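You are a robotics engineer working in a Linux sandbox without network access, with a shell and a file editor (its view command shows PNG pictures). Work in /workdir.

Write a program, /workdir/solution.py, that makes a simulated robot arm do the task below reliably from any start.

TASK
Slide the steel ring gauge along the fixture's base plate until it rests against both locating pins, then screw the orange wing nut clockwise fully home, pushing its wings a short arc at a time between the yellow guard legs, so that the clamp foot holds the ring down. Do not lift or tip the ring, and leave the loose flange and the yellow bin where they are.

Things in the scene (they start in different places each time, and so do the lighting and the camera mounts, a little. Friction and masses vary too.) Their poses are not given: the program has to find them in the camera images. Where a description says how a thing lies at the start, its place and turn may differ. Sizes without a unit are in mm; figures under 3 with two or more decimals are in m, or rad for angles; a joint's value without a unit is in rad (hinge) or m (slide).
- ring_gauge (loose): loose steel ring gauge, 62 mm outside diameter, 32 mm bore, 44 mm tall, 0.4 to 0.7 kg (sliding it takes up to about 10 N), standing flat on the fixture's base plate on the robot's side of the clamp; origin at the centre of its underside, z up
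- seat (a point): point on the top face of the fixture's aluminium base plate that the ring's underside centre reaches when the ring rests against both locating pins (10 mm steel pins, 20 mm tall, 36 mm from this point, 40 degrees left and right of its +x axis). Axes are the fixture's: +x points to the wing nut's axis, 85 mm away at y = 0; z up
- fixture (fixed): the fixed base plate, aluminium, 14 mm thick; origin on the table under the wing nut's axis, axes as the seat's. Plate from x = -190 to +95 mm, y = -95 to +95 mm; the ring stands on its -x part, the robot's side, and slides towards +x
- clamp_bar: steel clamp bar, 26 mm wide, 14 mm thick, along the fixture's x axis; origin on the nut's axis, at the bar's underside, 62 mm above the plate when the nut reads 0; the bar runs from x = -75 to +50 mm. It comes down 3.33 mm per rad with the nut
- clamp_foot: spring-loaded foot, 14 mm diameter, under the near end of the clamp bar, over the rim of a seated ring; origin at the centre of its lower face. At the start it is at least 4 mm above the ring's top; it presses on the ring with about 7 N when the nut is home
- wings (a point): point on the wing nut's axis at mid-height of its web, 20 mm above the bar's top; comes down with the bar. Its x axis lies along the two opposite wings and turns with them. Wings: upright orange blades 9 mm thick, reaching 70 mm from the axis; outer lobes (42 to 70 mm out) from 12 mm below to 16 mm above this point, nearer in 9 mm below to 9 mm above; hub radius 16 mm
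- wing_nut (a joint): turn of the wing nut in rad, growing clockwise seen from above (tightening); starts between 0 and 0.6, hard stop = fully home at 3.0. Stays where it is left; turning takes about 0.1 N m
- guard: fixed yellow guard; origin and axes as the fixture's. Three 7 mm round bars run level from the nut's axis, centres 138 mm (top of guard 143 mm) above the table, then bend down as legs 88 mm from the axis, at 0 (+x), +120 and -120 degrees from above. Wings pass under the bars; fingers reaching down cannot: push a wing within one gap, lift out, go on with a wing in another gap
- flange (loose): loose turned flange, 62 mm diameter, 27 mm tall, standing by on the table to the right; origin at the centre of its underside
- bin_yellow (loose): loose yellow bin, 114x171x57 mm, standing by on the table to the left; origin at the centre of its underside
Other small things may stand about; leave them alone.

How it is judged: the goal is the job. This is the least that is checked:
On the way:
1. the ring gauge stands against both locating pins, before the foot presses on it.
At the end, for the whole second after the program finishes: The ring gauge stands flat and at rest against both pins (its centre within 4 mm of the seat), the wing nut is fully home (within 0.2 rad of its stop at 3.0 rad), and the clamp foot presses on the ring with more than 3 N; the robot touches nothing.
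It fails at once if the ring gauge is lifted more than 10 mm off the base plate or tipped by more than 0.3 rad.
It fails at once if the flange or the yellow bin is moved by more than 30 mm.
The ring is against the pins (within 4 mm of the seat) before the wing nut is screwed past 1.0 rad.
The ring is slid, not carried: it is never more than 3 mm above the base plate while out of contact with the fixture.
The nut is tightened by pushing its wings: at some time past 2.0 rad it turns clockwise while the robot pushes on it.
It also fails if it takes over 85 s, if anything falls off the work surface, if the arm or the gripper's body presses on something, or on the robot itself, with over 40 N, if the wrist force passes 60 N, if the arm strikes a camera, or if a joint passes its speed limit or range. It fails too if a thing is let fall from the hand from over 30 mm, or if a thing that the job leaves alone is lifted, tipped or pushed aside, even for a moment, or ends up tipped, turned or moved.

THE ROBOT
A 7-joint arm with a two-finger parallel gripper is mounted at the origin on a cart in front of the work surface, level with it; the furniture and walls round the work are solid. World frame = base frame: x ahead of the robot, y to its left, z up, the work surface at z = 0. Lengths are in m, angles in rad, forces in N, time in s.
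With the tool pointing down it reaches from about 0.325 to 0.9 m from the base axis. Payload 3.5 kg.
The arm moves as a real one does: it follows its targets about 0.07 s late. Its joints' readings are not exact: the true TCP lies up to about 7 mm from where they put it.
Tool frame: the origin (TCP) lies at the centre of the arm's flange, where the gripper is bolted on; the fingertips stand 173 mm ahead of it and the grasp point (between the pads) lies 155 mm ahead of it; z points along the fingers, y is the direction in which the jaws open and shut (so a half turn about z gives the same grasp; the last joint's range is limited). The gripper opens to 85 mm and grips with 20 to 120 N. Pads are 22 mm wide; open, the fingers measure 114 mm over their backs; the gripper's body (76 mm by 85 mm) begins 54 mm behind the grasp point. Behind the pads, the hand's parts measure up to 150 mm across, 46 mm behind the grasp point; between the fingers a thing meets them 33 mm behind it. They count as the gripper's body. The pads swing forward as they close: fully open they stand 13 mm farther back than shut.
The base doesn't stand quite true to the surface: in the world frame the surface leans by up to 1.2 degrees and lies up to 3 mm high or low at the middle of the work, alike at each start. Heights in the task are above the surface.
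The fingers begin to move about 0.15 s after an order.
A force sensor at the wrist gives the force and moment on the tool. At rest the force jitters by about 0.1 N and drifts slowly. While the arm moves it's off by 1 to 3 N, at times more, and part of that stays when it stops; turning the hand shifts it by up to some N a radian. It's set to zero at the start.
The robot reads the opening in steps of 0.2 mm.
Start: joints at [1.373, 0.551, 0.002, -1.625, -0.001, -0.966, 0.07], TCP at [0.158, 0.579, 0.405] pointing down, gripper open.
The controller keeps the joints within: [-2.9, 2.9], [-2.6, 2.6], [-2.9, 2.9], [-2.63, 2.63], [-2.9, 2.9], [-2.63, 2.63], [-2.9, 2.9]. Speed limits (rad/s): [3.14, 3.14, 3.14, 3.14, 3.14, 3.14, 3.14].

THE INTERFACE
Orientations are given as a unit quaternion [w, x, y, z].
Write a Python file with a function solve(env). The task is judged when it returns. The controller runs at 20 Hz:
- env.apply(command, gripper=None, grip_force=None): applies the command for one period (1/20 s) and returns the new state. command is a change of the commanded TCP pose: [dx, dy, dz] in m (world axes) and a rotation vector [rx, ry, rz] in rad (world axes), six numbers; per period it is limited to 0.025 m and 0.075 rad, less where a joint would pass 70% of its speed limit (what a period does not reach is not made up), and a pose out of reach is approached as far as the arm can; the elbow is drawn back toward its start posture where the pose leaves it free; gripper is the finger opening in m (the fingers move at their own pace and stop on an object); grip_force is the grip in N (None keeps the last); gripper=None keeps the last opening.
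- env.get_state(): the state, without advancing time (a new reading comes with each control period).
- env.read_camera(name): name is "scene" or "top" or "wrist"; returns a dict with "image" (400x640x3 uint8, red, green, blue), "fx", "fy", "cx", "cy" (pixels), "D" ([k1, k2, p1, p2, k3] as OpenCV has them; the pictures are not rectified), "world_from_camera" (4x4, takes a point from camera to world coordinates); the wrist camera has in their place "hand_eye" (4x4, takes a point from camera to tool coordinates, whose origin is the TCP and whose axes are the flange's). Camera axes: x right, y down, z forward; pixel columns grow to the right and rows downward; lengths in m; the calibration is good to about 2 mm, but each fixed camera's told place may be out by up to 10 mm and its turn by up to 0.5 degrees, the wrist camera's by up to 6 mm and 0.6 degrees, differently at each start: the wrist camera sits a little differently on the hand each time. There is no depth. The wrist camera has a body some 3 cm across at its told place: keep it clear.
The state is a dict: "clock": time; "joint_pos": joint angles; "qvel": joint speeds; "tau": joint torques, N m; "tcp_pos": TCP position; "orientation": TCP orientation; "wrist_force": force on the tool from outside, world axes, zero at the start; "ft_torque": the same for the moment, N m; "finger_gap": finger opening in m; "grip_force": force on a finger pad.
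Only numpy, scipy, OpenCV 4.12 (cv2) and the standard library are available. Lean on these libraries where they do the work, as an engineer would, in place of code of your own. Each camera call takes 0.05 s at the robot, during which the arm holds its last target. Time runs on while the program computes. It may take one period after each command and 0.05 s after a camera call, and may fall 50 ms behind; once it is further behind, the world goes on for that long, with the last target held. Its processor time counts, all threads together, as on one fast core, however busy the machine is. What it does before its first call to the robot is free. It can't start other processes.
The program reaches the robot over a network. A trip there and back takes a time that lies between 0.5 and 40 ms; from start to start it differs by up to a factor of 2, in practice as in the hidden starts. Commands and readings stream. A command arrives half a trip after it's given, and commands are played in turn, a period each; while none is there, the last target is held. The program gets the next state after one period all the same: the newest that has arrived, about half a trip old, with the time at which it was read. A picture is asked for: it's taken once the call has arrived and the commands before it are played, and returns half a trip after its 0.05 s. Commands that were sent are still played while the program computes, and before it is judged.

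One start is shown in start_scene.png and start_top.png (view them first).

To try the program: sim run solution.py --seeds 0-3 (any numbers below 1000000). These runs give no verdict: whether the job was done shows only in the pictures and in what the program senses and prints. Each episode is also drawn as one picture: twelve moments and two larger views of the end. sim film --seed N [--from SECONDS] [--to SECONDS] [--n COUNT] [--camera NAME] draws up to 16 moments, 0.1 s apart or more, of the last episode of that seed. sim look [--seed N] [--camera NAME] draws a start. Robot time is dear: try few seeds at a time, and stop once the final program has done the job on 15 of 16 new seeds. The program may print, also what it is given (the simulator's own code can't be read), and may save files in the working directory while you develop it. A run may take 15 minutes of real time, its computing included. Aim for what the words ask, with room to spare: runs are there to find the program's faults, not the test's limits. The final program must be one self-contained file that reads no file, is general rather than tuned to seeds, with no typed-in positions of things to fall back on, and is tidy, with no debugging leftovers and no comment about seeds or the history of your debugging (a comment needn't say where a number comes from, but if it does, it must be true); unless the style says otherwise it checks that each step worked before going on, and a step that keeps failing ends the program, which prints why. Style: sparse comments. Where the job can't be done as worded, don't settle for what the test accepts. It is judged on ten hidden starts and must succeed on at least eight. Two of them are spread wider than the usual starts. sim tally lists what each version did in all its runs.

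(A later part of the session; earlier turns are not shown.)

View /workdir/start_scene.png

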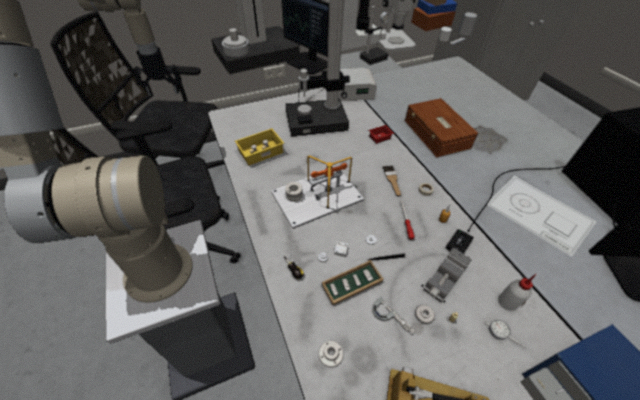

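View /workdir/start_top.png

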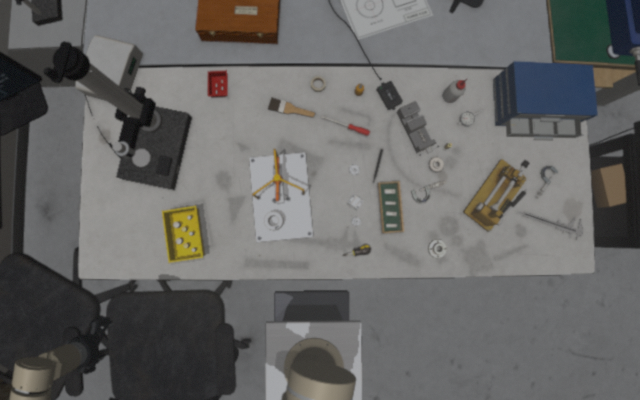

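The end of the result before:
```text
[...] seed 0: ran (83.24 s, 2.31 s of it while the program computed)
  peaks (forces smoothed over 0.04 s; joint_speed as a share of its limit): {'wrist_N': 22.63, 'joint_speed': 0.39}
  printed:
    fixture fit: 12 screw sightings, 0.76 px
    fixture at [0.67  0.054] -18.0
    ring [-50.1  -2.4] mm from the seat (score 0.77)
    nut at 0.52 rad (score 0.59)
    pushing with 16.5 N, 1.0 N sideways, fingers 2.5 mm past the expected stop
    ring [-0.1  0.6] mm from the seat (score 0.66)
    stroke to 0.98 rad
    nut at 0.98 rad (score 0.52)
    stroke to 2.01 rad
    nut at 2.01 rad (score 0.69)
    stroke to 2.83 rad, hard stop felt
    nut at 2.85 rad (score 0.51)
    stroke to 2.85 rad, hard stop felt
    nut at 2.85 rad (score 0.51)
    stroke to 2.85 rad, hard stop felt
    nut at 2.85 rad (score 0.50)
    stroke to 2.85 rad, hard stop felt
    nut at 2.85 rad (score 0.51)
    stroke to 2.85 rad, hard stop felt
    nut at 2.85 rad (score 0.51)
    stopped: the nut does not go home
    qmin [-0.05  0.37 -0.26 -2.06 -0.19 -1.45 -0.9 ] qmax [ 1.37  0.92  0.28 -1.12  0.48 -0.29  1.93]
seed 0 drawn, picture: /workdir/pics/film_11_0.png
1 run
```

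```bash
cd /workdir; cat > lg.py <<'E'
exec(open('solution.py').read())
import pickle,glob,sys
f=sorted(glob.glob('d/r_*.pkl'))[int(sys.argv[1])]; o=pickle.load(open(f,'rb')); F=o['fit'][0]
t0,t1,st=float(sys.argv[2]),float(sys.argv[3]),int(sys.argv[4])
np.set_printoptions(suppress=True,linewidth=200)
for s in o['log'][::st]:
    if t0<=s['clock']<=t1:
        T=np.linalg.inv(F)@pose(s['tcp_pos'],Rot.from_quat(s['orientation'],scalar_first=True)); p=transform(T,[0,0,TIP])
        print('%.2f'%s['clock'],np.round(p*1e3,1),'phi %.1f yaw %.0f'%(np.degrees(-np.arctan2(p[1],p[0]))%360,np.degrees(np.arctan2(T[1,0],T[0,0]))),np.round(F[:3,:3].T@s['wrist_force'],1),np.round(F[:3,:3].T@s['ft_torque'],2),round(s['finger_gap']*1e3,1))
E
python3 lg.py -1 12 60 4
```

View /workdir/pics/film_11_0.png

```text
12.19 [-114.    -2.9  261.8] phi 178.5 yaw 0 [ 2.7 -2.2  0.4] [-0.08  0.12 -0.05] 78.9
12.39 [-114.    -2.8  261.7] phi 178.6 yaw 0 [ 2.7 -2.1  0.5] [-0.07  0.12 -0.04] 50.4
12.59 [-114.    -2.8  261.7] phi 178.6 yaw 0 [ 2.5 -2.1  0.5] [-0.07  0.13 -0.05] 30.1
12.79 [-118.9   -2.6  254.7] phi 178.7 yaw 1 [ 2.6 -2.1  1.5] [-0.09  0.05 -0.06] 30.1
12.99 [-141.1   -3.9  222.8] phi 178.4 yaw 2 [ 2.9 -2.9  0.6] [-0.08  0.05 -0.04] 30.1
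13.19 [-165.3   -5.5  187.1] phi 178.1 yaw 4 [ 2.5 -1.8  0.3] [-0.08  0.   -0.04] 30.1
13.39 [-180.5   -6.6  164.9] phi 177.9 yaw 5 [ 2.6 -2.  -0.7] [-0.09 -0.01 -0.04] 30.1
13.59 [-179.1   -4.5  157.1] phi 178.5 yaw 5 [ 3.  -1.9  0.9] [-0.08 -0.07 -0.03] 30.1
13.79 [-180.4   -5.2  121.5] phi 178.3 yaw 5 [ 2.4 -3.1  0.8] [-0.08 -0.05 -0.03] 30.1
13.99 [-181.3   -5.7   82.8] phi 178.2 yaw 5 [ 2.1 -2.1  0.5] [-0.08 -0.04 -0.03] 30.1
14.19 [-182.1   -6.4   64. ] phi 178.0 yaw 5 [ 2.5 -2.2 -0.7] [-0.09 -0.03 -0.04] 30.1
14.39 [-180.9   -5.9   66.6] phi 178.1 yaw 5 [ 2.7 -2.1  0.3] [-0.09 -0.05 -0.04] 30.1
14.59 [-180.6   -5.7   64.4] phi 178.2 yaw 5 [ 2.7 -1.9  0. ] [-0.09 -0.05 -0.04] 30.1
14.79 [-180.9   -5.9   56.5] phi 178.1 yaw 5 [ 2.7 -2.1  0.4] [-0.09 -0.04 -0.03] 30.1
14.99 [-180.6   -5.7   47. ] phi 178.2 yaw 5 [ 2.5 -2.1  0.2] [-0.09 -0.04 -0.03] 30.1
15.19 [-181.   -6.   37.] phi 178.1 yaw 5 [ 2.9 -1.8  0.4] [-0.09 -0.04 -0.03] 30.1
15.39 [-181.2   -6.1   28.6] phi 178.1 yaw 5 [ 2.8 -2.3  0.1] [-0.09 -0.04 -0.03] 30.1
15.59 [-181.6   -6.4   23.5] phi 178.0 yaw 5 [ 2.8 -2.2  0.1] [-0.09 -0.05 -0.03] 30.1
15.79 [-181.3   -6.2   23. ] phi 178.0 yaw 5 [ 2.9 -1.8  0.1] [-0.09 -0.05 -0.03] 30.1
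15.99 [-180.2   -5.8   23.2] phi 178.2 yaw 5 [ 2.4 -2.   0.2] [-0.09 -0.04 -0.03] 30.1
16.19 [-176.1   -5.1   23. ] phi 178.3 yaw 5 [ 2.9 -2.  -0.1] [-0.09 -0.05 -0.04] 30.1
16.39 [-173.    -5.3   22.9] phi 178.2 yaw 5 [ 2.5 -2.2  0.3] [-0.09 -0.05 -0.03] 30.1
16.59 [-172.4   -5.5   23. ] phi 178.2 yaw 5 [ 2.5 -2.2  0.1] [-0.09 -0.05 -0.04] 30.1
16.79 [-170.6   -5.1   22.9] phi 178.3 yaw 5 [ 1.4 -2.1  0.4] [-0.09  0.18 -0.03] 30.1
16.99 [-166.8   -4.8   22.9] phi 178.4 yaw 4 [ 1.6 -2.3  0.6] [-0.1   0.17 -0.03] 30.1
17.19 [-162.5   -4.3   22.9] phi 178.5 yaw 4 [ 1.6 -2.2  0.6] [-0.1   0.18 -0.03] 30.1
17.39 [-157.7   -3.8   22.9] phi 178.6 yaw 4 [ 1.7 -2.3  0.4] [-0.11  0.17 -0.03] 30.1
17.59 [-152.8   -3.2   22.9] phi 178.8 yaw 4 [ 1.3 -2.   0.2] [-0.1   0.18 -0.03] 30.1
17.79 [-147.9   -2.6   22.9] phi 179.0 yaw 3 [ 1.4 -2.2  0.8] [-0.1   0.18 -0.04] 30.1
17.99 [-143.4   -2.1   22.9] phi 179.2 yaw 3 [ 1.3 -2.   0.7] [-0.1   0.17 -0.03] 30.1
18.19 [-139.3   -1.5   22.9] phi 179.4 yaw 2 [ 1.3 -2.6  0.6] [-0.1   0.17 -0.03] 30.1
18.39 [-135.9   -1.    22.9] phi 179.6 yaw 1 [ 1.6 -2.3  1. ] [-0.1   0.17 -0.03] 30.1
18.59 [-133.1   -0.6   22.9] phi 179.7 yaw 1 [ 1.3 -2.2  1. ] [-0.1   0.17 -0.04] 30.1
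18.79 [-131.    -0.3   23. ] phi 179.9 yaw 0 [ 1.5 -2.2  0.9] [-0.09  0.17 -0.03] 30.1
18.99 [-129.7   -0.    23. ] phi 180.0 yaw 0 [ 1.6 -2.5  0.6] [-0.1   0.16 -0.04] 30.1
19.19 [-129.2    0.1   23. ] phi 180.0 yaw -0 [ 1.6 -2.2  0.7] [-0.07  0.16 -0.03] 30.1
19.39 [-132.3   -0.7   22.5] phi 179.7 yaw -0 [ 2.3 -2.4 -0.2] [-0.11 -0.02 -0.04] 30.1
19.59 [-133.    -0.4   22.9] phi 179.8 yaw -0 [ 2.7 -2.2  0. ] [-0.09 -0.05 -0.04] 30.1
19.79 [-132.9   -0.3   23. ] phi 179.9 yaw -0 [ 2.7 -2.   0.3] [-0.09 -0.05 -0.04] 30.1
19.99 [-131.6    0.1   23.4] phi 180.1 yaw -0 [ 2.8 -2.1  0.3] [-0.09 -0.05 -0.03] 30.1
20.19 [-129.9    0.2   23.3] phi 180.1 yaw 0 [ 2.7 -2.1  0.3] [-0.08 -0.05 -0.03] 30.1
20.39 [-128.9    0.    23. ] phi 180.0 yaw 0 [ 1.3 -2.1  1.5] [-0.07  0.2  -0.03] 30.1
20.59 [-127.   -0.   23.] phi 180.0 yaw -0 [ 1.7 -2.1  1.2] [-0.09  0.18 -0.04] 30.1
20.79 [-125.3   -0.    23. ] phi 180.0 yaw -0 [ 1.4 -2.3  1.3] [-0.1   0.18 -0.04] 30.1
20.99 [-123.6    0.    23. ] phi 180.0 yaw -0 [ 1.3 -2.3  1.3] [-0.1   0.19 -0.04] 30.1
21.19 [-122.1    0.    23. ] phi 180.0 yaw -0 [ 0.7 -2.   1.9] [-0.05  0.33 -0.03] 30.1
21.39 [-121.8    0.    22.8] phi 180.0 yaw 0 [-3.4 -1.2  5.4] [ 0.11  1.04 -0.02] 30.1
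21.59 [-121.4    0.3   22.8] phi 180.2 yaw 0 [-6.2  0.2  7.6] [0.41 1.53 0.03] 30.1
21.79 [-120.7    0.7   22.7] phi 180.4 yaw 0 [-8.7  1.2 10.2] [0.64 1.97 0.15] 30.1
21.99 [-120.6    0.7   22.6] phi 180.4 yaw 0 [-11.4   0.8  13. ] [0.6  2.46 0.15] 30.1
22.19 [-120.6    0.8   22.6] phi 180.4 yaw 0 [-12.9   0.2  14.7] [0.46 2.7  0.14] 30.1
22.39 [-120.6    0.8   22.6] phi 180.4 yaw 0 [-13.6  -0.5  15.5] [0.37 2.82 0.13] 30.1
22.59 [-120.6    0.8   22.5] phi 180.4 yaw 0 [-13.7  -0.8  15.2] [0.28 2.84 0.11] 30.1
22.79 [-120.6    0.8   22.5] phi 180.4 yaw 0 [-13.8  -1.1  15.4] [0.21 2.87 0.11] 30.1
22.99 [-120.9    1.2   22.2] phi 180.6 yaw 0 [ 0.5 -3.6  2.2] [-0.36  0.31 -0.05] 30.1
23.19 [-128.5    2.1   22.7] phi 180.9 yaw 0 [ 1.8 -2.2 -0.1] [-0.09 -0.   -0.03] 30.1
23.39 [-130.3    1.1   28.5] phi 180.5 yaw -0 [ 2.3 -2.3 -0.7] [-0.12 -0.01 -0.03] 30.1
23.59 [-129.4    1.6   57. ] phi 180.7 yaw -0 [ 3.6 -1.6  0.2] [-0.09 -0.05 -0.03] 30.1
23.79 [-129.2    1.8   94.9] phi 180.8 yaw -0 [ 3.  -1.5  0.5] [-0.09 -0.04 -0.03] 30.1
23.99 [-129.     1.9  132.7] phi 180.8 yaw -0 [ 2.5 -2.4  0.4] [-0.09 -0.05 -0.03] 30.1
24.19 [-128.8    2.   160.2] phi 180.9 yaw -0 [ 2.6 -2.2  0.9] [-0.09 -0.06 -0.04] 30.1
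24.39 [-128.2    1.2  166.3] phi 180.6 yaw -0 [ 2.8 -1.8 -0.4] [-0.06 -0.07 -0.03] 30.1
24.59 [-124.8   -7.2  184.1] phi 176.7 yaw -0 [ 2.8 -2.   1.2] [-0.08  0.04 -0.05] 30.1
24.79 [-122.   -14.7  206.1] phi 173.1 yaw 0 [ 1.7 -3.   1.5] [-0.11  0.14 -0.06] 30.1
24.99 [-120.6  -15.2  206.4] phi 172.8 yaw -0 [ 2.6 -2.5  0.7] [-0.08  0.12 -0.05] 30.1
25.29 [-120.   -15.5  206. ] phi 172.6 yaw -0 [ 2.7 -2.2  0.8] [-0.08  0.13 -0.05] 30.1
25.49 [-120.   -15.4  206. ] phi 172.7 yaw -0 [ 2.7 -2.   0.5] [-0.08  0.13 -0.05] 22.8
25.69 [-119.9  -15.2  206.3] phi 172.8 yaw -0 [ 2.5 -2.2  0.8] [-0.08  0.13 -0.06] 0.0
25.89 [-118.7  -13.8  205.6] phi 173.4 yaw 2 [ 2.3 -1.9  0.7] [-0.08  0.14 -0.05] 0.0
26.09 [-113.8  -12.4  202.3] phi 173.8 yaw 9 [ 2.4 -2.3  1. ] [-0.1   0.11 -0.05] 0.0
26.29 [-105.9  -10.3  197.1] phi 174.5 yaw 20 [ 2.  -1.3  0.6] [-0.09  0.1  -0.04] 0.0
26.49 [-96.   -7.5 191.4] phi 175.6 yaw 34 [ 2.1 -0.6  1.1] [-0.08  0.07 -0.02] 0.0
26.69 [-85.7  -4.5 184.1] phi 177.0 yaw 48 [1.3 0.  0.4] [-0.07  0.05 -0.03] 0.0
26.89 [-75.8  -1.5 177. ] phi 178.9 yaw 61 [ 0.9  0.5 -0.1] [-0.05  0.03 -0.01] 0.0
27.09 [-67.4   1.2 170.8] phi 181.0 yaw 73 [ 1.4  0.2 -0.2] [-0.03  0.   -0.01] 0.0
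27.29 [-61.6   3.2 166.4] phi 183.0 yaw 81 [ 0.6  0.3 -0.5] [-0.01 -0.01 -0.  ] 0.0
27.49 [-59.2   4.1 164.7] phi 183.9 yaw 85 [0.2 0.4 0.3] [-0.   -0.    0.01] 0.0
27.69 [-59.3   4.5 155.4] phi 184.3 yaw 85 [ 0.3  0.1 -0.4] [-0.01  0.   -0.  ] 0.0
27.89 [-61.2   4.  149.2] phi 183.7 yaw 85 [0.1 0.  0.1] [-0.    0.02  0.  ] 0.0
28.09 [-59.9   4.6 150.5] phi 184.3 yaw 85 [0.3 0.2 0.4] [-0.01  0.   -0.  ] 0.0
28.29 [-60.1   4.4 145. ] phi 184.2 yaw 85 [-0.1  0.2  0.2] [-0.01  0.01  0.  ] 0.0
28.49 [-60.1   4.5 136.5] phi 184.2 yaw 85 [ 0.2 -0.1 -0. ] [-0.01  0.    0.  ] 0.0
28.69 [-59.7   4.7 127.1] phi 184.5 yaw 85 [0.2 0.3 0.1] [-0.    0.   -0.01] 0.0
28.89 [-60.    4.5 117.9] phi 184.3 yaw 85 [ 0.1 -0.1  0.2] [-0.02  0.02 -0.  ] 0.0
29.09 [-60.4   4.3 110.9] phi 184.1 yaw 85 [0.5 0.1 0. ] [-0.01  0.   -0.  ] 0.0
29.29 [-60.7   4.2 108.1] phi 183.9 yaw 85 [ 0.2 -0.  -0.1] [-0.01  0.   -0.  ] 0.0
29.49 [-60.    4.5 108.7] phi 184.3 yaw 85 [0.1 0.2 0.1] [-0.02  0.01 -0.  ] 0.0
29.69 [-59.8   5.8 108.6] phi 185.5 yaw 83 [ 0.2  0.  -0.4] [-0.02 -0.01 -0.01] 0.0
29.89 [-59.4   9.9 108.4] phi 189.5 yaw 77 [ 0.5  0.3 -0.3] [-0.01  0.   -0.01] 0.0
30.09 [-58.6  15.4 108.3] phi 194.7 yaw 69 [ 0.2 -1.5  0.6] [-0.27  0.08 -0.02] 0.0
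30.29 [-57.3  21.5 108. ] phi 200.6 yaw 60 [-0.1 -0.6  0.8] [-0.16  0.26 -0.01] -0.0
30.49 [-55.   28.1 107.7] phi 207.1 yaw 50 [-0.4 -0.3  0.2] [-0.09  0.31 -0.  ] -0.0
30.69 [-52.   33.8 107.5] phi 213.1 yaw 42 [-0.3 -0.5  0.2] [-0.04  0.28  0.  ] 0.0
30.89 [-49.2  38.  107.3] phi 217.7 yaw 35 [ 0.1 -0.8 -0.1] [-0.03  0.27 -0.  ] 0.0
31.09 [-47.3  40.2 107.3] phi 220.4 yaw 31 [ 0.7 -0.9 -0.4] [-0.03  0.25  0.  ] 0.0
31.29 [-46.1  39.9 107.8] phi 220.8 yaw 30 [ 1.  -0.9 -0.9] [-0.08  0.16 -0.01] 0.0
31.49 [-45.8  39.4 108.3] phi 220.7 yaw 31 [ 1.8 -1.   0.2] [-0.05 -0.02 -0.02] 0.0
31.69 [-47.5  36.9 108.7] phi 217.8 yaw 35 [ 1.7 -0.5 -0. ] [-0.04 -0.05 -0.03] 0.0
31.89 [-49.   34.7 108.9] phi 215.3 yaw 38 [ 1.9 -0.7 -0. ] [-0.04 -0.06 -0.02] 0.0
32.09 [-51.1  34.  116.4] phi 213.6 yaw 38 [ 1.4 -0.6 -1.4] [-0.05 -0.03 -0.02] 0.0
32.29 [-48.6  35.2 149.7] phi 215.9 yaw 38 [ 2.5 -0.6 -0.2] [-0.04 -0.05 -0.01] 0.0
32.49 [-48.2  35.5 167.9] phi 216.3 yaw 38 [ 2.  -0.2  0.9] [-0.03 -0.06 -0.02] 0.0
32.69 [-41.4  22.4 172.8] phi 208.4 yaw 39 [1.6 0.4 0.1] [ 0.   -0.03 -0.02] 0.0
32.89 [-19.9  -5.4 193.9] phi 164.7 yaw 38 [ 2.9 -1.2 -0.1] [-0.06 -0.07 -0.02] 0.0
33.09 [ -5.9 -24.4 207.3] phi 103.7 yaw 38 [ 2.6 -1.   0.7] [-0.1  -0.1  -0.02] 0.0
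33.29 [ -6.5 -22.7 207.3] phi 106.0 yaw 39 [ 1.8 -0.2  0.1] [-0.02 -0.04 -0.01] 0.0
33.71 [ -6.8 -23.3 207.4] phi 106.2 yaw 38 [ 2.1 -0.6  0.1] [-0.05 -0.06 -0.01] 0.0
33.91 [ -1.2 -23.6 204.8] phi 93.0 yaw 43 [ 1.9 -0.7  1.2] [-0.03 -0.02 -0.02] 0.0
34.11 [ 19.1 -26.3 189.3] phi 54.0 yaw 55 [ 1.5 -0.1  0.6] [-0.03 -0.03 -0.01] 0.0
34.31 [ 41.7 -29.6 172.2] phi 35.4 yaw 69 [ 0.9 -0.1 -0.7] [-0.01 -0.04 -0.01] 0.0
34.51 [ 52.7 -31.5 163.2] phi 30.8 yaw 75 [1.1 0.  0. ] [-0.02 -0.04  0.  ] 0.0
34.71 [ 53.6 -29.8 155.6] phi 29.1 yaw 76 [ 0.7 -0.1  0.3] [-0.01 -0.01 -0.01] 0.0
34.91 [ 51.9 -30.2 148.9] phi 30.3 yaw 76 [0.1 0.1 0.2] [-0.03  0.01 -0.01] 0.0
35.11 [ 52.9 -30.  149.9] phi 29.5 yaw 76 [0.9 0.2 0.3] [-0.01 -0.01 -0.01] 0.0
35.31 [ 53.5 -29.7 145.2] phi 29.1 yaw 76 [0.2 0.  0.8] [-0.01 -0.   -0.01] 0.0
35.51 [ 53.  -29.9 136.3] phi 29.4 yaw 76 [ 0.5 -0.2  0.5] [-0.02 -0.01 -0.  ] 0.0
35.71 [ 52.9 -30.  126.6] phi 29.5 yaw 76 [0.4 0.1 0.1] [-0.01 -0.   -0.  ] 0.0
35.91 [ 52.8 -30.  117.4] phi 29.6 yaw 76 [ 0.7 -0.1  0.1] [-0.02 -0.    0.  ] 0.0
36.11 [ 52.8 -30.  110.6] phi 29.6 yaw 76 [0.5 0.1 0.1] [-0.01 -0.   -0.  ] 0.0
36.31 [ 52.6 -30.1 107.8] phi 29.8 yaw 76 [ 0.7  0.1 -0. ] [-0.01 -0.01 -0.01] 0.0
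36.51 [ 52.5 -30.1 108.1] phi 29.8 yaw 76 [0.7 0.2 0.1] [-0.01 -0.   -0.01] 0.0
36.71 [ 52.3 -30.9 108.1] phi 30.6 yaw 74 [0.5 0.1 0. ] [-0.01 -0.   -0.  ] 0.0
36.91 [ 50.9 -33.1 108.1] phi 33.0 yaw 70 [ 1.2  0.2 -0.2] [-0.01 -0.02 -0.  ] 0.0
37.11 [ 48.9 -36.3 108.2] phi 36.6 yaw 65 [ 1.2 -0.5  0.2] [-0.01 -0.03 -0.01] 0.0
37.31 [ 46.8 -39.9 108.6] phi 40.4 yaw 57 [ 3.3 -0.2 -1. ] [ 0.02 -0.35 -0.  ] -0.0
37.51 [ 42.5 -44.7 108.6] phi 46.4 yaw 48 [ 3.7 -1.1 -1.2] [-0.07 -0.39 -0.01] -0.0
37.71 [ 37.3 -49.2 108.7] phi 52.9 yaw 39 [ 4.2 -1.2 -0.6] [-0.14 -0.42 -0.01] -0.0
37.91 [ 31.1 -53.1 108.7] phi 59.6 yaw 28 [ 4.2 -2.3 -0. ] [-0.21 -0.41 -0.02] -0.0
38.11 [ 24.3 -56.3 108.7] phi 66.6 yaw 18 [ 4.3 -2.7 -0.1] [-0.28 -0.41 -0.02] -0.0
38.31 [ 17.3 -58.7 108.8] phi 73.5 yaw 7 [ 4.2 -2.9 -0.6] [-0.33 -0.4  -0.02] -0.0
38.51 [ 10.5 -60.  108.7] phi 80.1 yaw -3 [ 4.1 -4.1 -0.3] [-0.38 -0.36 -0.02] -0.0
38.71 [  4.  -60.5 108.7] phi 86.2 yaw -11 [ 4.1 -4.1 -0.4] [-0.38 -0.29 -0.02] 0.0
38.91 [ -1.4 -60.5 108.3] phi 91.4 yaw -19 [ 3.7 -4.5  0.9] [-0.37 -0.25 -0.02] 0.0
39.11 [ -5.9 -60.2 107.9] phi 95.6 yaw -25 [ 3.1 -4.5 -0.3] [-0.42 -0.21 -0.02] 0.0
39.31 [ -8.4 -60.  108. ] phi 98.0 yaw -29 [ 3.6 -4.1 -1.2] [-0.26 -0.32 -0.04] 0.0
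39.51 [-10.4 -59.4 108.1] phi 100.0 yaw -30 [ 3.2 -4.7 -0.9] [-0.38 -0.24 -0.02] 0.0
39.71 [-10.4 -59.4 108.2] phi 99.9 yaw -30 [ 3.2 -3.6 -0.5] [-0.16 -0.21 -0.05] 0.0
39.91 [ -8.7 -60.  108.1] phi 98.3 yaw -27 [ 2.7 -3.3  0.5] [-0.13 -0.07 -0.04] 0.0
40.11 [ -4.9 -61.  108.2] phi 94.6 yaw -22 [ 2.4 -3.4  0.1] [-0.12 -0.07 -0.04] 0.0
40.31 [ -3.8 -61.2 108.8] phi 93.5 yaw -20 [ 2.8 -2.8 -1. ] [-0.12 -0.1  -0.04] 0.0
40.51 [ -4.3 -61.1 132. ] phi 94.0 yaw -20 [ 3.3 -3.4 -0.1] [-0.13 -0.07 -0.04] 0.0
40.71 [ -2.6 -60.5 162.3] phi 92.5 yaw -20 [ 3.  -3.6  1.3] [-0.12 -0.07 -0.04] 0.0
40.91 [ -5.  -58.9 167.4] phi 94.8 yaw -21 [ 3.1 -4.  -0.9] [-0.19 -0.11 -0.03] 0.0
41.11 [-13.9 -34.9 185.3] phi 111.7 yaw -20 [ 2.3 -3.3  0.2] [-0.12 -0.08 -0.04] 0.0
41.31 [-22.  -10.3 205.2] phi 154.9 yaw -20 [ 2.8 -2.1  0.5] [-0.08 -0.06 -0.04] 0.0
41.51 [-23.4  -7.5 207.5] phi 162.3 yaw -20 [ 2.5 -3.1 -0.3] [-0.12 -0.08 -0.03] 0.0
41.80 [-23.7  -8.5 206.7] phi 160.3 yaw -20 [ 2.5 -3.1  0.1] [-0.12 -0.07 -0.04] 0.0
42.00 [-22.4  -6.1 206.1] phi 164.8 yaw -19 [ 3.1 -3.7  0.3] [-0.16 -0.09 -0.04] 0.0
42.20 [-17.2  12.7 194.9] phi 216.5 yaw -9 [ 3.1 -1.8  0.3] [-0.12 -0.07 -0.03] 0.0
42.40 [ -9.5  38.1 178.8] phi 256.0 yaw 5 [ 2.5 -1.8 -0.1] [-0.07 -0.09 -0.02] 0.0
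42.60 [ -3.8  57.3 166.2] phi 266.2 yaw 15 [ 2.7 -1.2 -0.2] [-0.03 -0.09 -0.03] 0.0
42.80 [ -0.6  60.5 162.9] phi 269.5 yaw 17 [ 3.  -1.2  1.2] [-0.06 -0.1  -0.03] 0.0
43.00 [ -2.6  59.7 148.9] phi 267.5 yaw 17 [ 2.3 -1.4 -0.8] [-0.07 -0.06 -0.02] 0.0
43.20 [ -2.1  60.1 149.7] phi 268.0 yaw 17 [ 2.4 -1.4 -0. ] [-0.06 -0.07 -0.02] 0.0
43.40 [ -1.3  60.7 148.8] phi 268.7 yaw 17 [ 2.6 -1.5  0.2] [-0.07 -0.07 -0.02] 0.0
43.60 [ -1.4  60.7 141.3] phi 268.7 yaw 17 [ 2.6 -1.5 -0.1] [-0.06 -0.07 -0.03] 0.0
43.80 [ -1.7  60.5 131.7] phi 268.4 yaw 17 [ 2.6 -1.5  0.5] [-0.07 -0.07 -0.03] 0.0
44.00 [ -1.8  60.5 122.1] phi 268.3 yaw 17 [ 2.4 -1.8  0.2] [-0.08 -0.07 -0.02] 0.0
44.20 [ -1.9  60.5 113.9] phi 268.2 yaw 17 [ 2.6 -1.3  0.2] [-0.06 -0.07 -0.02] 0.0
44.40 [ -1.9  60.4 108.9] phi 268.2 yaw 17 [ 2.3 -1.5 -0.1] [-0.07 -0.07 -0.02] 0.0
44.60 [ -2.   60.3 108.3] phi 268.1 yaw 17 [ 2.5 -1.5  0.1] [-0.07 -0.07 -0.03] 0.0
44.80 [ -1.7  60.4 108.4] phi 268.4 yaw 17 [ 2.3 -1.5  0. ] [-0.07 -0.07 -0.02] 0.0
45.00 [  0.5  60.5 108.4] phi 270.5 yaw 14 [ 2.6 -1.6  0.2] [-0.08 -0.07 -0.03] 0.0
45.20 [  4.2  60.5 108.2] phi 273.9 yaw 9 [ 2.6 -2.1  0.3] [-0.08 -0.07 -0.03] 0.0
45.40 [  8.7  60.2 108. ] phi 278.2 yaw 2 [ 1.2 -1.4  1. ] [ 0.06  0.17 -0.03] -0.0
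45.60 [ 14.6  59.7 107.8] phi 283.7 yaw -7 [ 1.5 -1.2 -0.4] [ 0.18  0.12 -0.03] -0.0
45.80 [ 21.2  58.2 107.6] phi 290.0 yaw -17 [ 2.4 -0.8 -0.1] [ 0.34  0.01 -0.03] -0.0
46.00 [ 27.8  55.3 107.5] phi 296.7 yaw -27 [ 2.5 -1.3 -0.6] [ 0.33 -0.01 -0.03] -0.0
46.20 [ 34.2  51.5 107.3] phi 303.6 yaw -37 [ 2.6 -1.7 -0.8] [ 0.33 -0.06 -0.03] -0.0
46.40 [ 39.8  47.1 107.2] phi 310.2 yaw -47 [ 2.2 -1.1 -1. ] [ 0.32 -0.1  -0.03] -0.0
46.60 [ 44.6  42.4 107.2] phi 316.4 yaw -57 [ 2.8 -2.3 -0.3] [ 0.31 -0.14 -0.04] -0.0
46.80 [ 47.8  39.  107.1] phi 320.8 yaw -65 [ 1.6 -2.1 -0.4] [ 0.3  -0.17 -0.04] -0.0
47.00 [ 50.3  35.  107.2] phi 325.2 yaw -71 [ 1.7 -2.6 -0.9] [ 0.21 -0.16 -0.02] 0.0
47.20 [ 51.5  34.1 107.1] phi 326.5 yaw -75 [0.6 1.  0.8] [0.95 0.05 0.01] 0.0
47.40 [ 51.8  34.2 107.1] phi 326.6 yaw -77 [-0.3  2.6  1.5] [1.26 0.19 0.  ] 0.0
47.60 [ 51.8  34.2 107.1] phi 326.5 yaw -77 [-0.1  2.5  0.9] [1.26 0.14 0.  ] 0.0
47.80 [ 51.8  34.3 107.1] phi 326.5 yaw -77 [0.  2.7 0.6] [1.31 0.14 0.  ] 0.0
48.00 [ 52.1  34.4 107.1] phi 326.6 yaw -78 [-0.6  4.9  1.3] [1.72 0.27 0.01] 0.0
48.20 [ 52.4  34.5 107.1] phi 326.7 yaw -80 [-1.1  6.6  1.6] [2.09 0.38 0.02] 0.0
48.40 [ 52.8  34.6 107.1] phi 326.7 yaw -82 [-1.6  8.8  1.7] [2.47 0.46 0.03] -0.0
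48.60 [ 53.   34.7 107.1] phi 326.8 yaw -83 [-1.8  9.2  2. ] [2.61 0.49 0.02] -0.0
48.80 [ 52.8  34.7 107. ] phi 326.7 yaw -82 [-1.8  8.3  1.8] [2.39 0.46 0.02] -0.0
49.00 [ 51.9  34.4 107.1] phi 326.5 yaw -77 [0.9 1.9 0.6] [1.27 0.12 0.  ] 0.0
49.20 [ 50.1  33.9 107.2] phi 325.9 yaw -70 [ 1.  -3.7 -0.1] [-0.06 -0.07 -0.04] -0.0
49.40 [ 47.3  36.9 107.3] phi 322.1 yaw -64 [ 1.4 -4.9  0.3] [-0.16 -0.03 -0.05] 0.0
49.60 [ 46.2  38.4 107.8] phi 320.3 yaw -61 [ 1.3 -4.2  0.1] [-0.16 -0.03 -0.04] 0.0
49.80 [ 45.3  37.5 123.1] phi 320.4 yaw -61 [ 1.8 -4.8 -0.7] [-0.17 -0.03 -0.05] 0.0
50.00 [ 47.8  38.4 157.1] phi 321.2 yaw -61 [ 2.  -4.3  0.5] [-0.17 -0.04 -0.05] 0.0
50.20 [ 46.8  38.1 167.4] phi 320.8 yaw -61 [ 2.6 -3.8  0.3] [-0.13 -0.13 -0.05] 0.0
50.40 [ 26.1  29.4 175.2] phi 311.6 yaw -61 [ 2.4 -4.3 -0.3] [-0.16 -0.06 -0.05] 0.0
50.60 [ -2.3  18.  195.6] phi 262.6 yaw -61 [ 1.  -4.   0.8] [-0.18 -0.02 -0.05] 0.0
50.80 [-21.5  10.6 209. ] phi 206.2 yaw -61 [ 0.5 -4.8  0.9] [-0.2   0.02 -0.05] 0.0
51.00 [-22.8  10.  206.9] phi 203.7 yaw -61 [ 1.8 -4.4 -0.1] [-0.18 -0.05 -0.05] 0.0
51.29 [-23.   10.3 206.5] phi 204.1 yaw -61 [ 1.4 -4.4  0.2] [-0.17 -0.03 -0.04] 0.0
51.49 [-14.4  14.4 204.8] phi 225.0 yaw -60 [ 1.1 -4.1  0.7] [-0.19  0.   -0.05] 0.0
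51.69 [ 11.   25.5 185.9] phi 293.4 yaw -59 [ 1.3 -4.8  0.4] [-0.18 -0.03 -0.04] 0.0
51.89 [ 36.9  36.6 167.8] phi 315.3 yaw -58 [ 1.7 -4.2 -0.3] [-0.16 -0.07 -0.05] 0.0
52.09 [ 44.9  39.8 162.7] phi 318.5 yaw -57 [ 0.9 -4.9  0.2] [-0.21  0.   -0.05] 0.0
52.29 [ 44.8  40.2 152.8] phi 318.1 yaw -57 [ 1.5 -4.6 -0.3] [-0.16 -0.05 -0.04] 0.0
52.49 [ 44.8  39.8 150.5] phi 318.4 yaw -57 [ 2.  -4.4  0.3] [-0.17 -0.06 -0.05] 0.0
52.69 [ 45.6  40.3 150.4] phi 318.5 yaw -57 [ 1.9 -4.4  0.1] [-0.17 -0.04 -0.05] 0.0
52.89 [ 45.3  40.3 143.9] phi 318.4 yaw -57 [ 1.7 -4.7  0.4] [-0.17 -0.04 -0.05] 0.0
53.09 [ 45.1  40.1 134.7] phi 318.4 yaw -57 [ 1.5 -4.3  0.2] [-0.17 -0.04 -0.05] 0.0
53.29 [ 45.1  40.1 125. ] phi 318.3 yaw -57 [ 1.9 -4.6 -0.1] [-0.17 -0.05 -0.05] 0.0
53.49 [ 45.   40.1 116.2] phi 318.3 yaw -57 [ 1.2 -4.6  0.2] [-0.17 -0.04 -0.05] 0.0
53.69 [ 45.   40.1 110.3] phi 318.3 yaw -57 [ 1.7 -4.3 -0.1] [-0.17 -0.04 -0.04] 0.0
53.89 [ 45.1  40.1 108.8] phi 318.4 yaw -57 [ 1.6 -4.6  0.2] [-0.18 -0.04 -0.04] 0.0
54.09 [ 45.2  39.8 108.9] phi 318.6 yaw -57 [ 2.  -4.3  0.3] [-0.15 -0.04 -0.04] 0.0
54.29 [ 47.4  37.4 109.1] phi 321.7 yaw -62 [ 1.8 -4.3  0.2] [-0.17 -0.03 -0.04] 0.0
54.49 [ 50.1  34.  108.8] phi 325.9 yaw -69 [-0.1 -2.   1.1] [ 0.35  0.25 -0.07] 0.0
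54.69 [ 51.4  34.1 108.7] phi 326.4 yaw -75 [-2.5  2.7  3. ] [ 1.25  0.63 -0.02] -0.0
54.89 [ 51.7  34.3 108.7] phi 326.5 yaw -77 [-2.6  3.7  3.1] [ 1.49  0.67 -0.01] -0.0
55.09 [ 51.8  34.3 108.6] phi 326.5 yaw -77 [-3.1  3.3  4.2] [ 1.41  0.72 -0.01] -0.0
55.29 [ 51.8  34.3 108.7] phi 326.5 yaw -77 [-2.7  4.1  3.8] [ 1.6   0.66 -0.  ] -0.0
55.49 [ 52.1  34.5 108.7] phi 326.5 yaw -79 [-1.9  4.9  2.9] [1.75 0.51 0.01] -0.0
55.69 [ 52.4  34.6 108.7] phi 326.6 yaw -80 [-2.4  6.6  2.4] [2.12 0.6  0.01] -0.0
55.89 [ 52.7  34.7 108.7] phi 326.7 yaw -82 [-3.1  8.8  2.5] [2.49 0.72 0.02] -0.0
56.09 [ 53.1  34.8 108.7] phi 326.8 yaw -84 [-3.4 10.1  2.9] [2.84 0.8  0.03] -0.0
56.29 [ 53.3  34.8 108.7] phi 326.9 yaw -85 [-5.  11.6  4.5] [3.1  1.06 0.03] -0.0
56.49 [ 53.   34.7 108.6] phi 326.8 yaw -83 [-4.   9.1  5.3] [2.65 0.93 0.02] -0.0
56.69 [ 51.9  34.4 108.6] phi 326.5 yaw -77 [-1.8  3.4  3.5] [ 1.41  0.56 -0.01] -0.0
56.89 [ 50.4  34.1 108.6] phi 326.0 yaw -70 [ 0.8 -3.2  1.2] [ 0.11  0.   -0.05] -0.0
57.09 [ 47.8  36.2 108.5] phi 322.9 yaw -64 [ 0.9 -4.6 -0.1] [-0.17 -0.02 -0.05] 0.0
57.29 [ 46.6  38.  108.7] phi 320.8 yaw -61 [ 1.6 -4.5  0.2] [-0.16 -0.03 -0.04] 0.0
57.49 [ 45.9  37.1 123.9] phi 321.0 yaw -61 [ 2.1 -4.6 -0.5] [-0.18 -0.04 -0.04] 0.0
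57.69 [ 48.   38.2 157.7] phi 321.5 yaw -61 [ 0.8 -4.7  0.5] [-0.17 -0.04 -0.05] 0.0
57.89 [ 46.8  38.4 167.8] phi 320.7 yaw -61 [ 2.8 -4.   0.2] [-0.13 -0.14 -0.05] 0.0
58.09 [ 26.1  29.4 175.8] phi 311.6 yaw -61 [ 2.  -4.5  0.3] [-0.17 -0.07 -0.05] 0.0
58.29 [ -2.4  18.2 196.2] phi 262.4 yaw -61 [ 0.5 -4.8  0.8] [-0.18 -0.02 -0.04] 0.0
58.49 [-21.5  10.7 209.6] phi 206.5 yaw -61 [ 0.5 -4.8  0.8] [-0.19  0.02 -0.05] 0.0
58.69 [-23.   10.2 207.2] phi 203.9 yaw -61 [ 1.3 -4.3 -0. ] [-0.17 -0.04 -0.04] 0.0
58.98 [-22.6  10.3 207.2] phi 204.5 yaw -61 [ 1.5 -4.2 -0. ] [-0.16 -0.04 -0.05] 0.0
59.18 [-14.6  14.1 205.2] phi 224.1 yaw -61 [ 0.7 -4.9  1.1] [-0.2   0.01 -0.04] 0.0
59.38 [ 10.7  25.6 186. ] phi 292.7 yaw -59 [ 1.7 -4.1  0.5] [-0.16 -0.04 -0.04] 0.0
59.58 [ 36.5  36.7 167.6] phi 314.8 yaw -58 [ 2.1 -4.2 -0. ] [-0.14 -0.09 -0.04] 0.0
59.78 [ 44.5  40.  162.4] phi 318.1 yaw -57 [ 0.8 -4.7  0.3] [-0.19  0.   -0.04] 0.0
59.98 [ 44.7  39.8 152.6] phi 318.3 yaw -57 [ 1.7 -4.5 -0.3] [-0.18 -0.05 -0.04] 0.0
```

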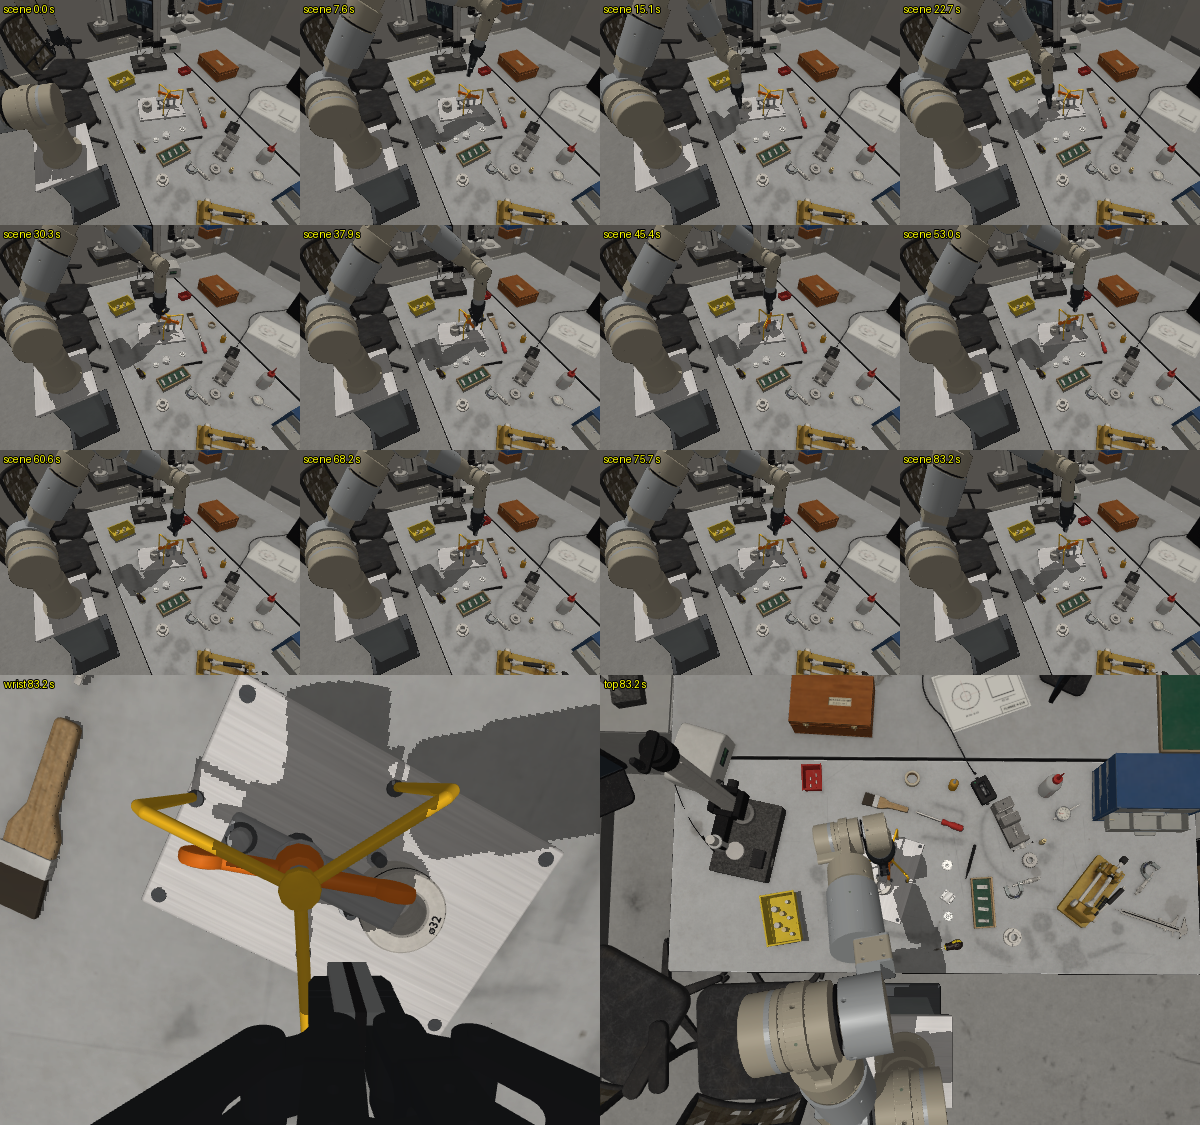

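```bash
cd /workdir; cat > t3.py <<'E'
exec(open('solution.py').read())
import pickle,glob
for f in sorted(glob.glob('d/x_*.pkl')):
    o=pickle.load(open(f,'rb')); V=o['views'][:4]; F,e=fit_fixture(V,o['F']); print(F[:2,3],find_turn(V,F,e,.3),find_ring(V,F,e))
    v=o['views']
o=pickle.load(open(sorted(glob.glob('d/r_*.pkl'))[-1],'rb'))
P=[p[2]['image'] for p in o['pics']]
print(len(P))
X=[cv2.resize(P[i][20:330,120:560],None,fx=2.1,fy=2.1,interpolation=cv2.INTER_CUBIC) for i in (3,6,7,8)]
cv2.imwrite('d/z.png',(255*(np.vstack([np.hstack(X[:2]),np.hstack(X[2:])])/255.)**.65).astype(np.uint8)[...,::-1])
E
python3 t3.py; sim film --seed 0 --from 45 --to 49 --n 6 --camera wrist
```

View /workdir/d/z.png

```text
fixture fit: 13 screw sightings, 0.56 px
[0.55858343 0.11015738] (np.float64(0.16037365984045363), 0.5897589758975897) (array([-0.134125, -0.027625]), 0.536979079246521)
fixture fit: 13 screw sightings, 0.48 px
[0.57333218 0.02766456] (np.float64(0.5705260340591211), 0.5942851352720641) (array([-0.136625,  0.042375]), 0.7585235834121704)
13
picture: /workdir/pics/part_0_0.png
```

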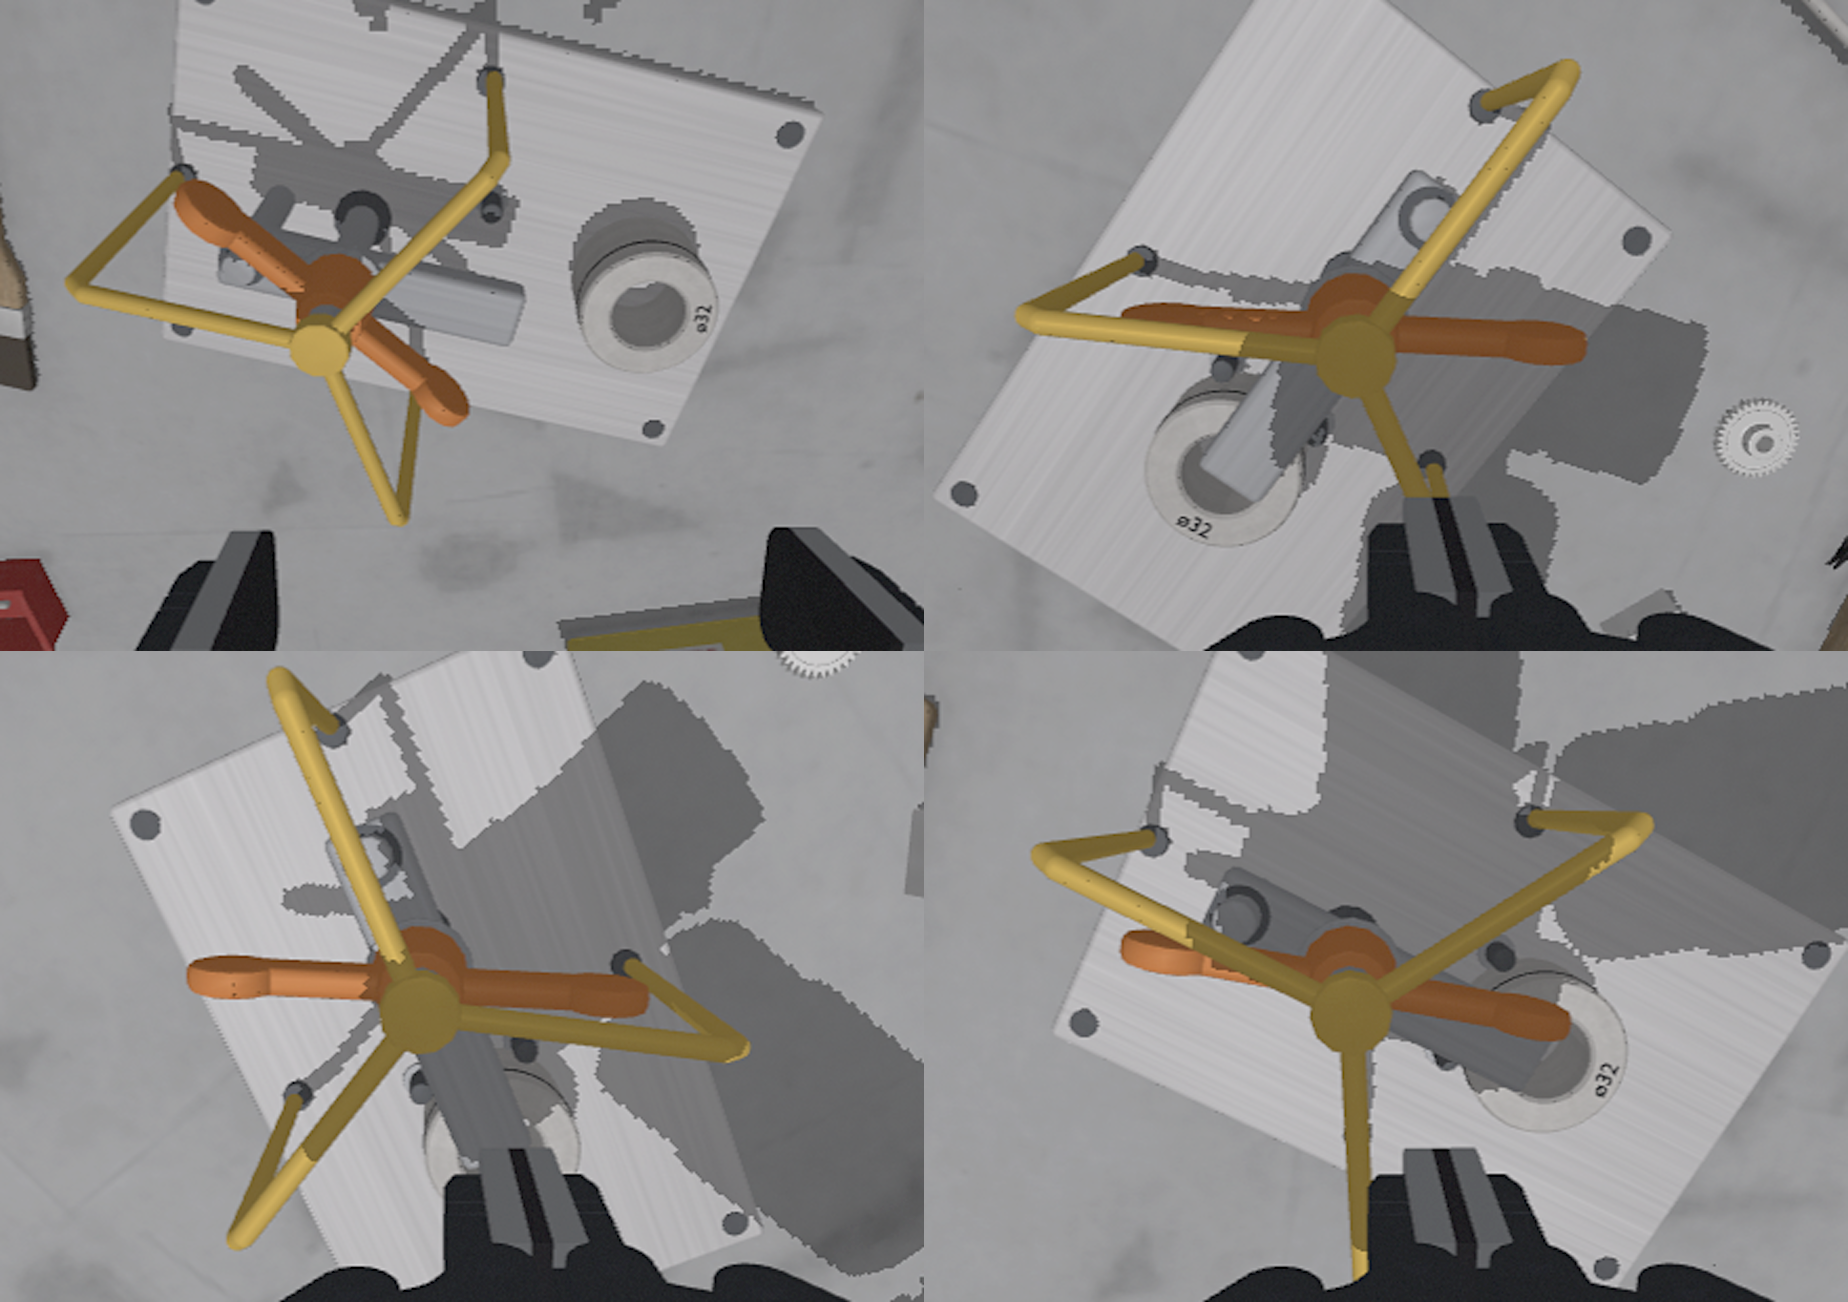

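```bash
cd /workdir; cat > t4.py <<'E'
exec(open('solution.py').read())
import pickle,glob
o=pickle.load(open(sorted(glob.glob('d/r_*.pkl'))[-1],'rb')); F,eye=o['fit']
V=[]
for n,i,c in o['pics'][1:]:
    s=o['log'][i]; c=dict(c); c['tcp']=pose(s['tcp_pos'],Rot.from_quat(s['orientation'],scalar_first=True)); V.append(c)
obs={5:(361.9,124.3),7:(271,146.7),2:(234.3,147.6),6:(297,117)}
r=least_squares(lambda p:np.concatenate([project(V[k],camera_pose(V[k],F,eye),p)-u for k,u in obs.items()]),[.04,0,.09]); print(r.x,r.fun.round(1))
X=[]
for k in (1,2,3,4,5,7):
    X.append(rectify(V[k],camera_pose(V[k],F,eye),np.arange(0,.08,.00015),np.arange(.04,-.04,-.00015),r.x[2]))
cv2.imwrite('d/z.png',(255*(np.vstack([np.hstack(X[:3]),np.hstack(X[3:])])/255.)**.65).astype(np.uint8)[...,::-1])
E
python3 t4.py
cat solution.py > probe.py; cat >> probe.py <<'E'

def solve(env):
    arm = Arm(env, locate_roughly(env))
    views, eye = survey(arm)
    turn = measure_turn(arm, views, eye, 0.3)
    arm.set_opening(0)
    def hand(a): return np.r_[PUSH_R*heading(-a),PUSH_Z], down(1.5*np.pi-a)
    a=np.pi+turn+np.radians(24)
    t,r=hand(a); arm.enter(t[:2],r,.15,PUSH_Z); z=arm.tare()
    while a>np.radians(150):
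        a-=np.radians(.4); arm.step(*hand(a))
        if np.linalg.norm(arm.force()-z)>8: break
    arm.hold(.3); p=arm.measured()[0]; print('back stop, finger at',np.degrees(-np.arctan2(p[1],p[0]))%360,arm.force()-z)
    arm.move(*hand(a+.12),speed=.03); arm.rise()
    view = arm.look(np.array([0, 0, 0.10]), down(0), 0.28)
    measure_turn(arm, [view], eye, 0)
E
sim run probe.py --seeds 2
```

View /workdir/d/z.png

```text
[0.03998272 0.00022468 0.09158657] [-0.3  1.  -2.1 -0.2 -0.4 -1.5  0.   1.6]
seed 2: stopped at 14.10 s: the force at the wrist passed 60 N (14.1 s, 0.79 s of it while the program computed)
  peaks (forces smoothed over 0.04 s; joint_speed as a share of its limit): {'wrist_N': 69.57, 'joint_speed': 0.38}
  printed:
    fixture fit: 11 screw sightings, 0.76 px
    nut at 0.58 rad (score 0.58)
    the fingers did not get down to their place
seed 2 drawn, picture: /workdir/pics/film_12_2.png
1 run
```

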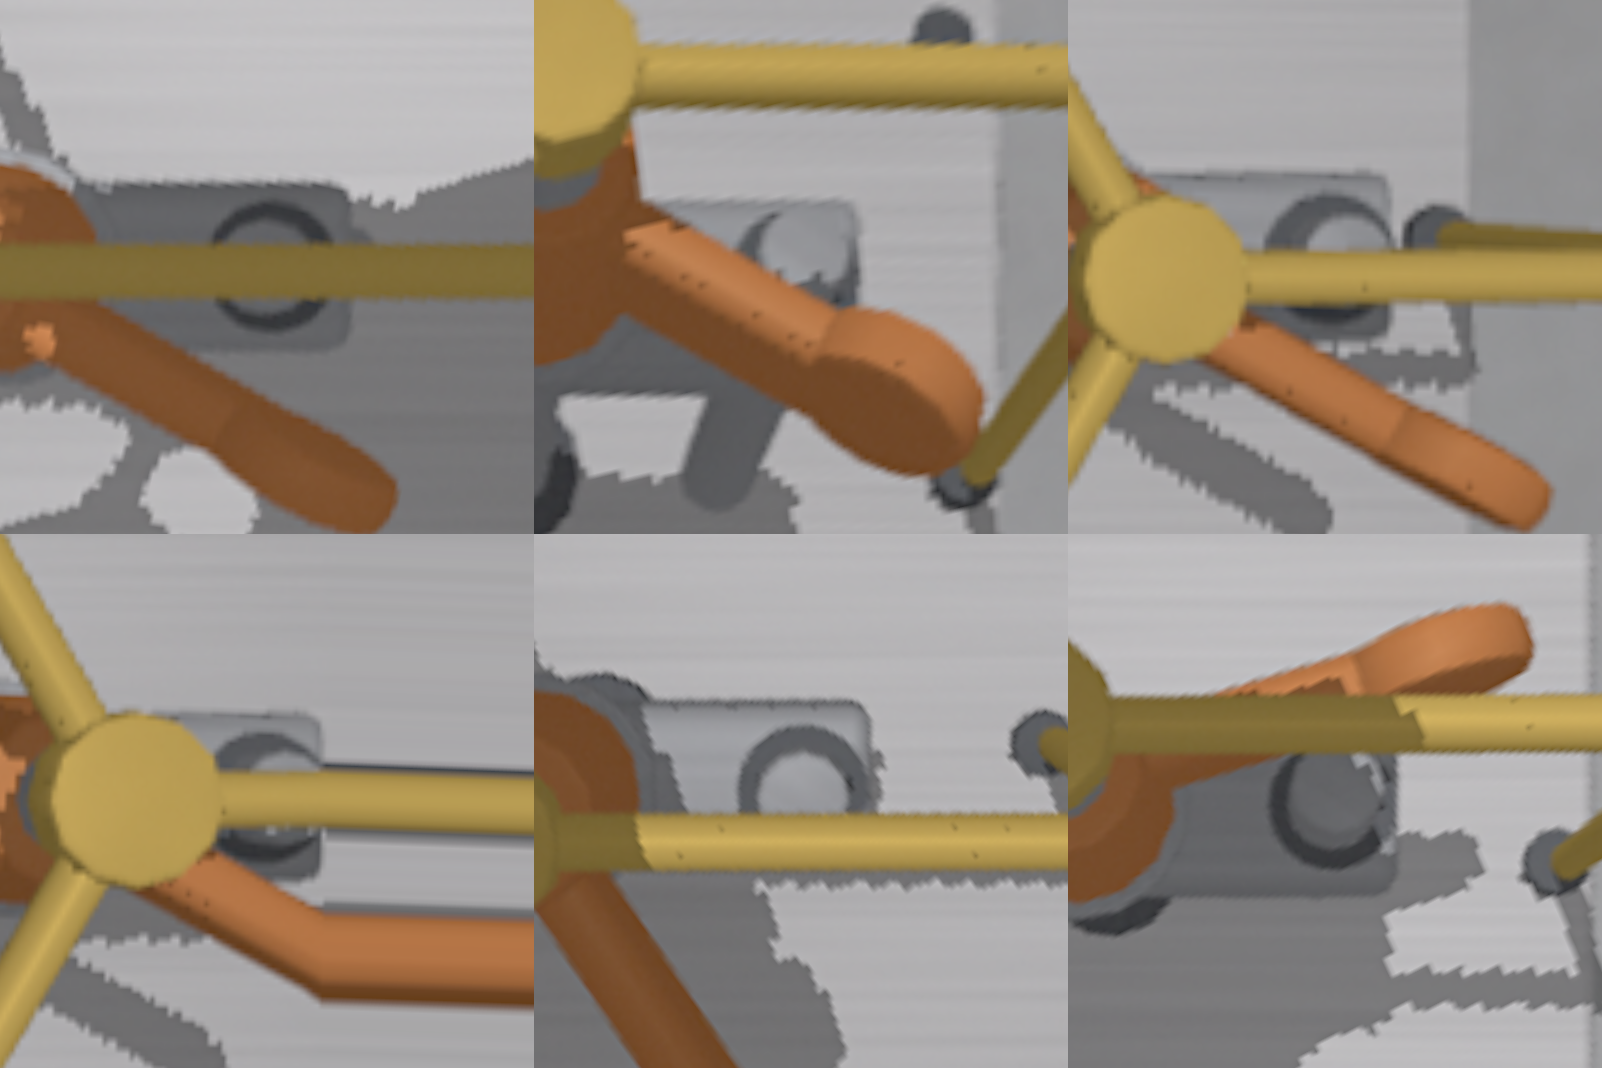

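```bash
cd /workdir; sed -i 's/t,r=hand(a); arm.enter(t\[:2\],r,.15,PUSH_Z); z=arm.tare()/assert turn<.2; t,r=hand(a); assert arm.enter(t[:2],r,.15,PUSH_Z); z=arm.tare()/' probe.py; sim run probe.py --seeds 3
```

```text
seed 3: ran (22.21 s, 1.59 s of it while the program computed)
  peaks (forces smoothed over 0.04 s; joint_speed as a share of its limit): {'wrist_N': 9.44, 'joint_speed': 0.38}
  printed:
    fixture fit: 13 screw sightings, 0.75 px
    nut at 0.16 rad (score 0.59)
    back stop, finger at 196.3093198523585 [0.83171139 8.88500962 0.65099058]
    nut at 0.00 rad (score 0.23)
seed 3 drawn, picture: /workdir/pics/film_13_3.png
1 run
```

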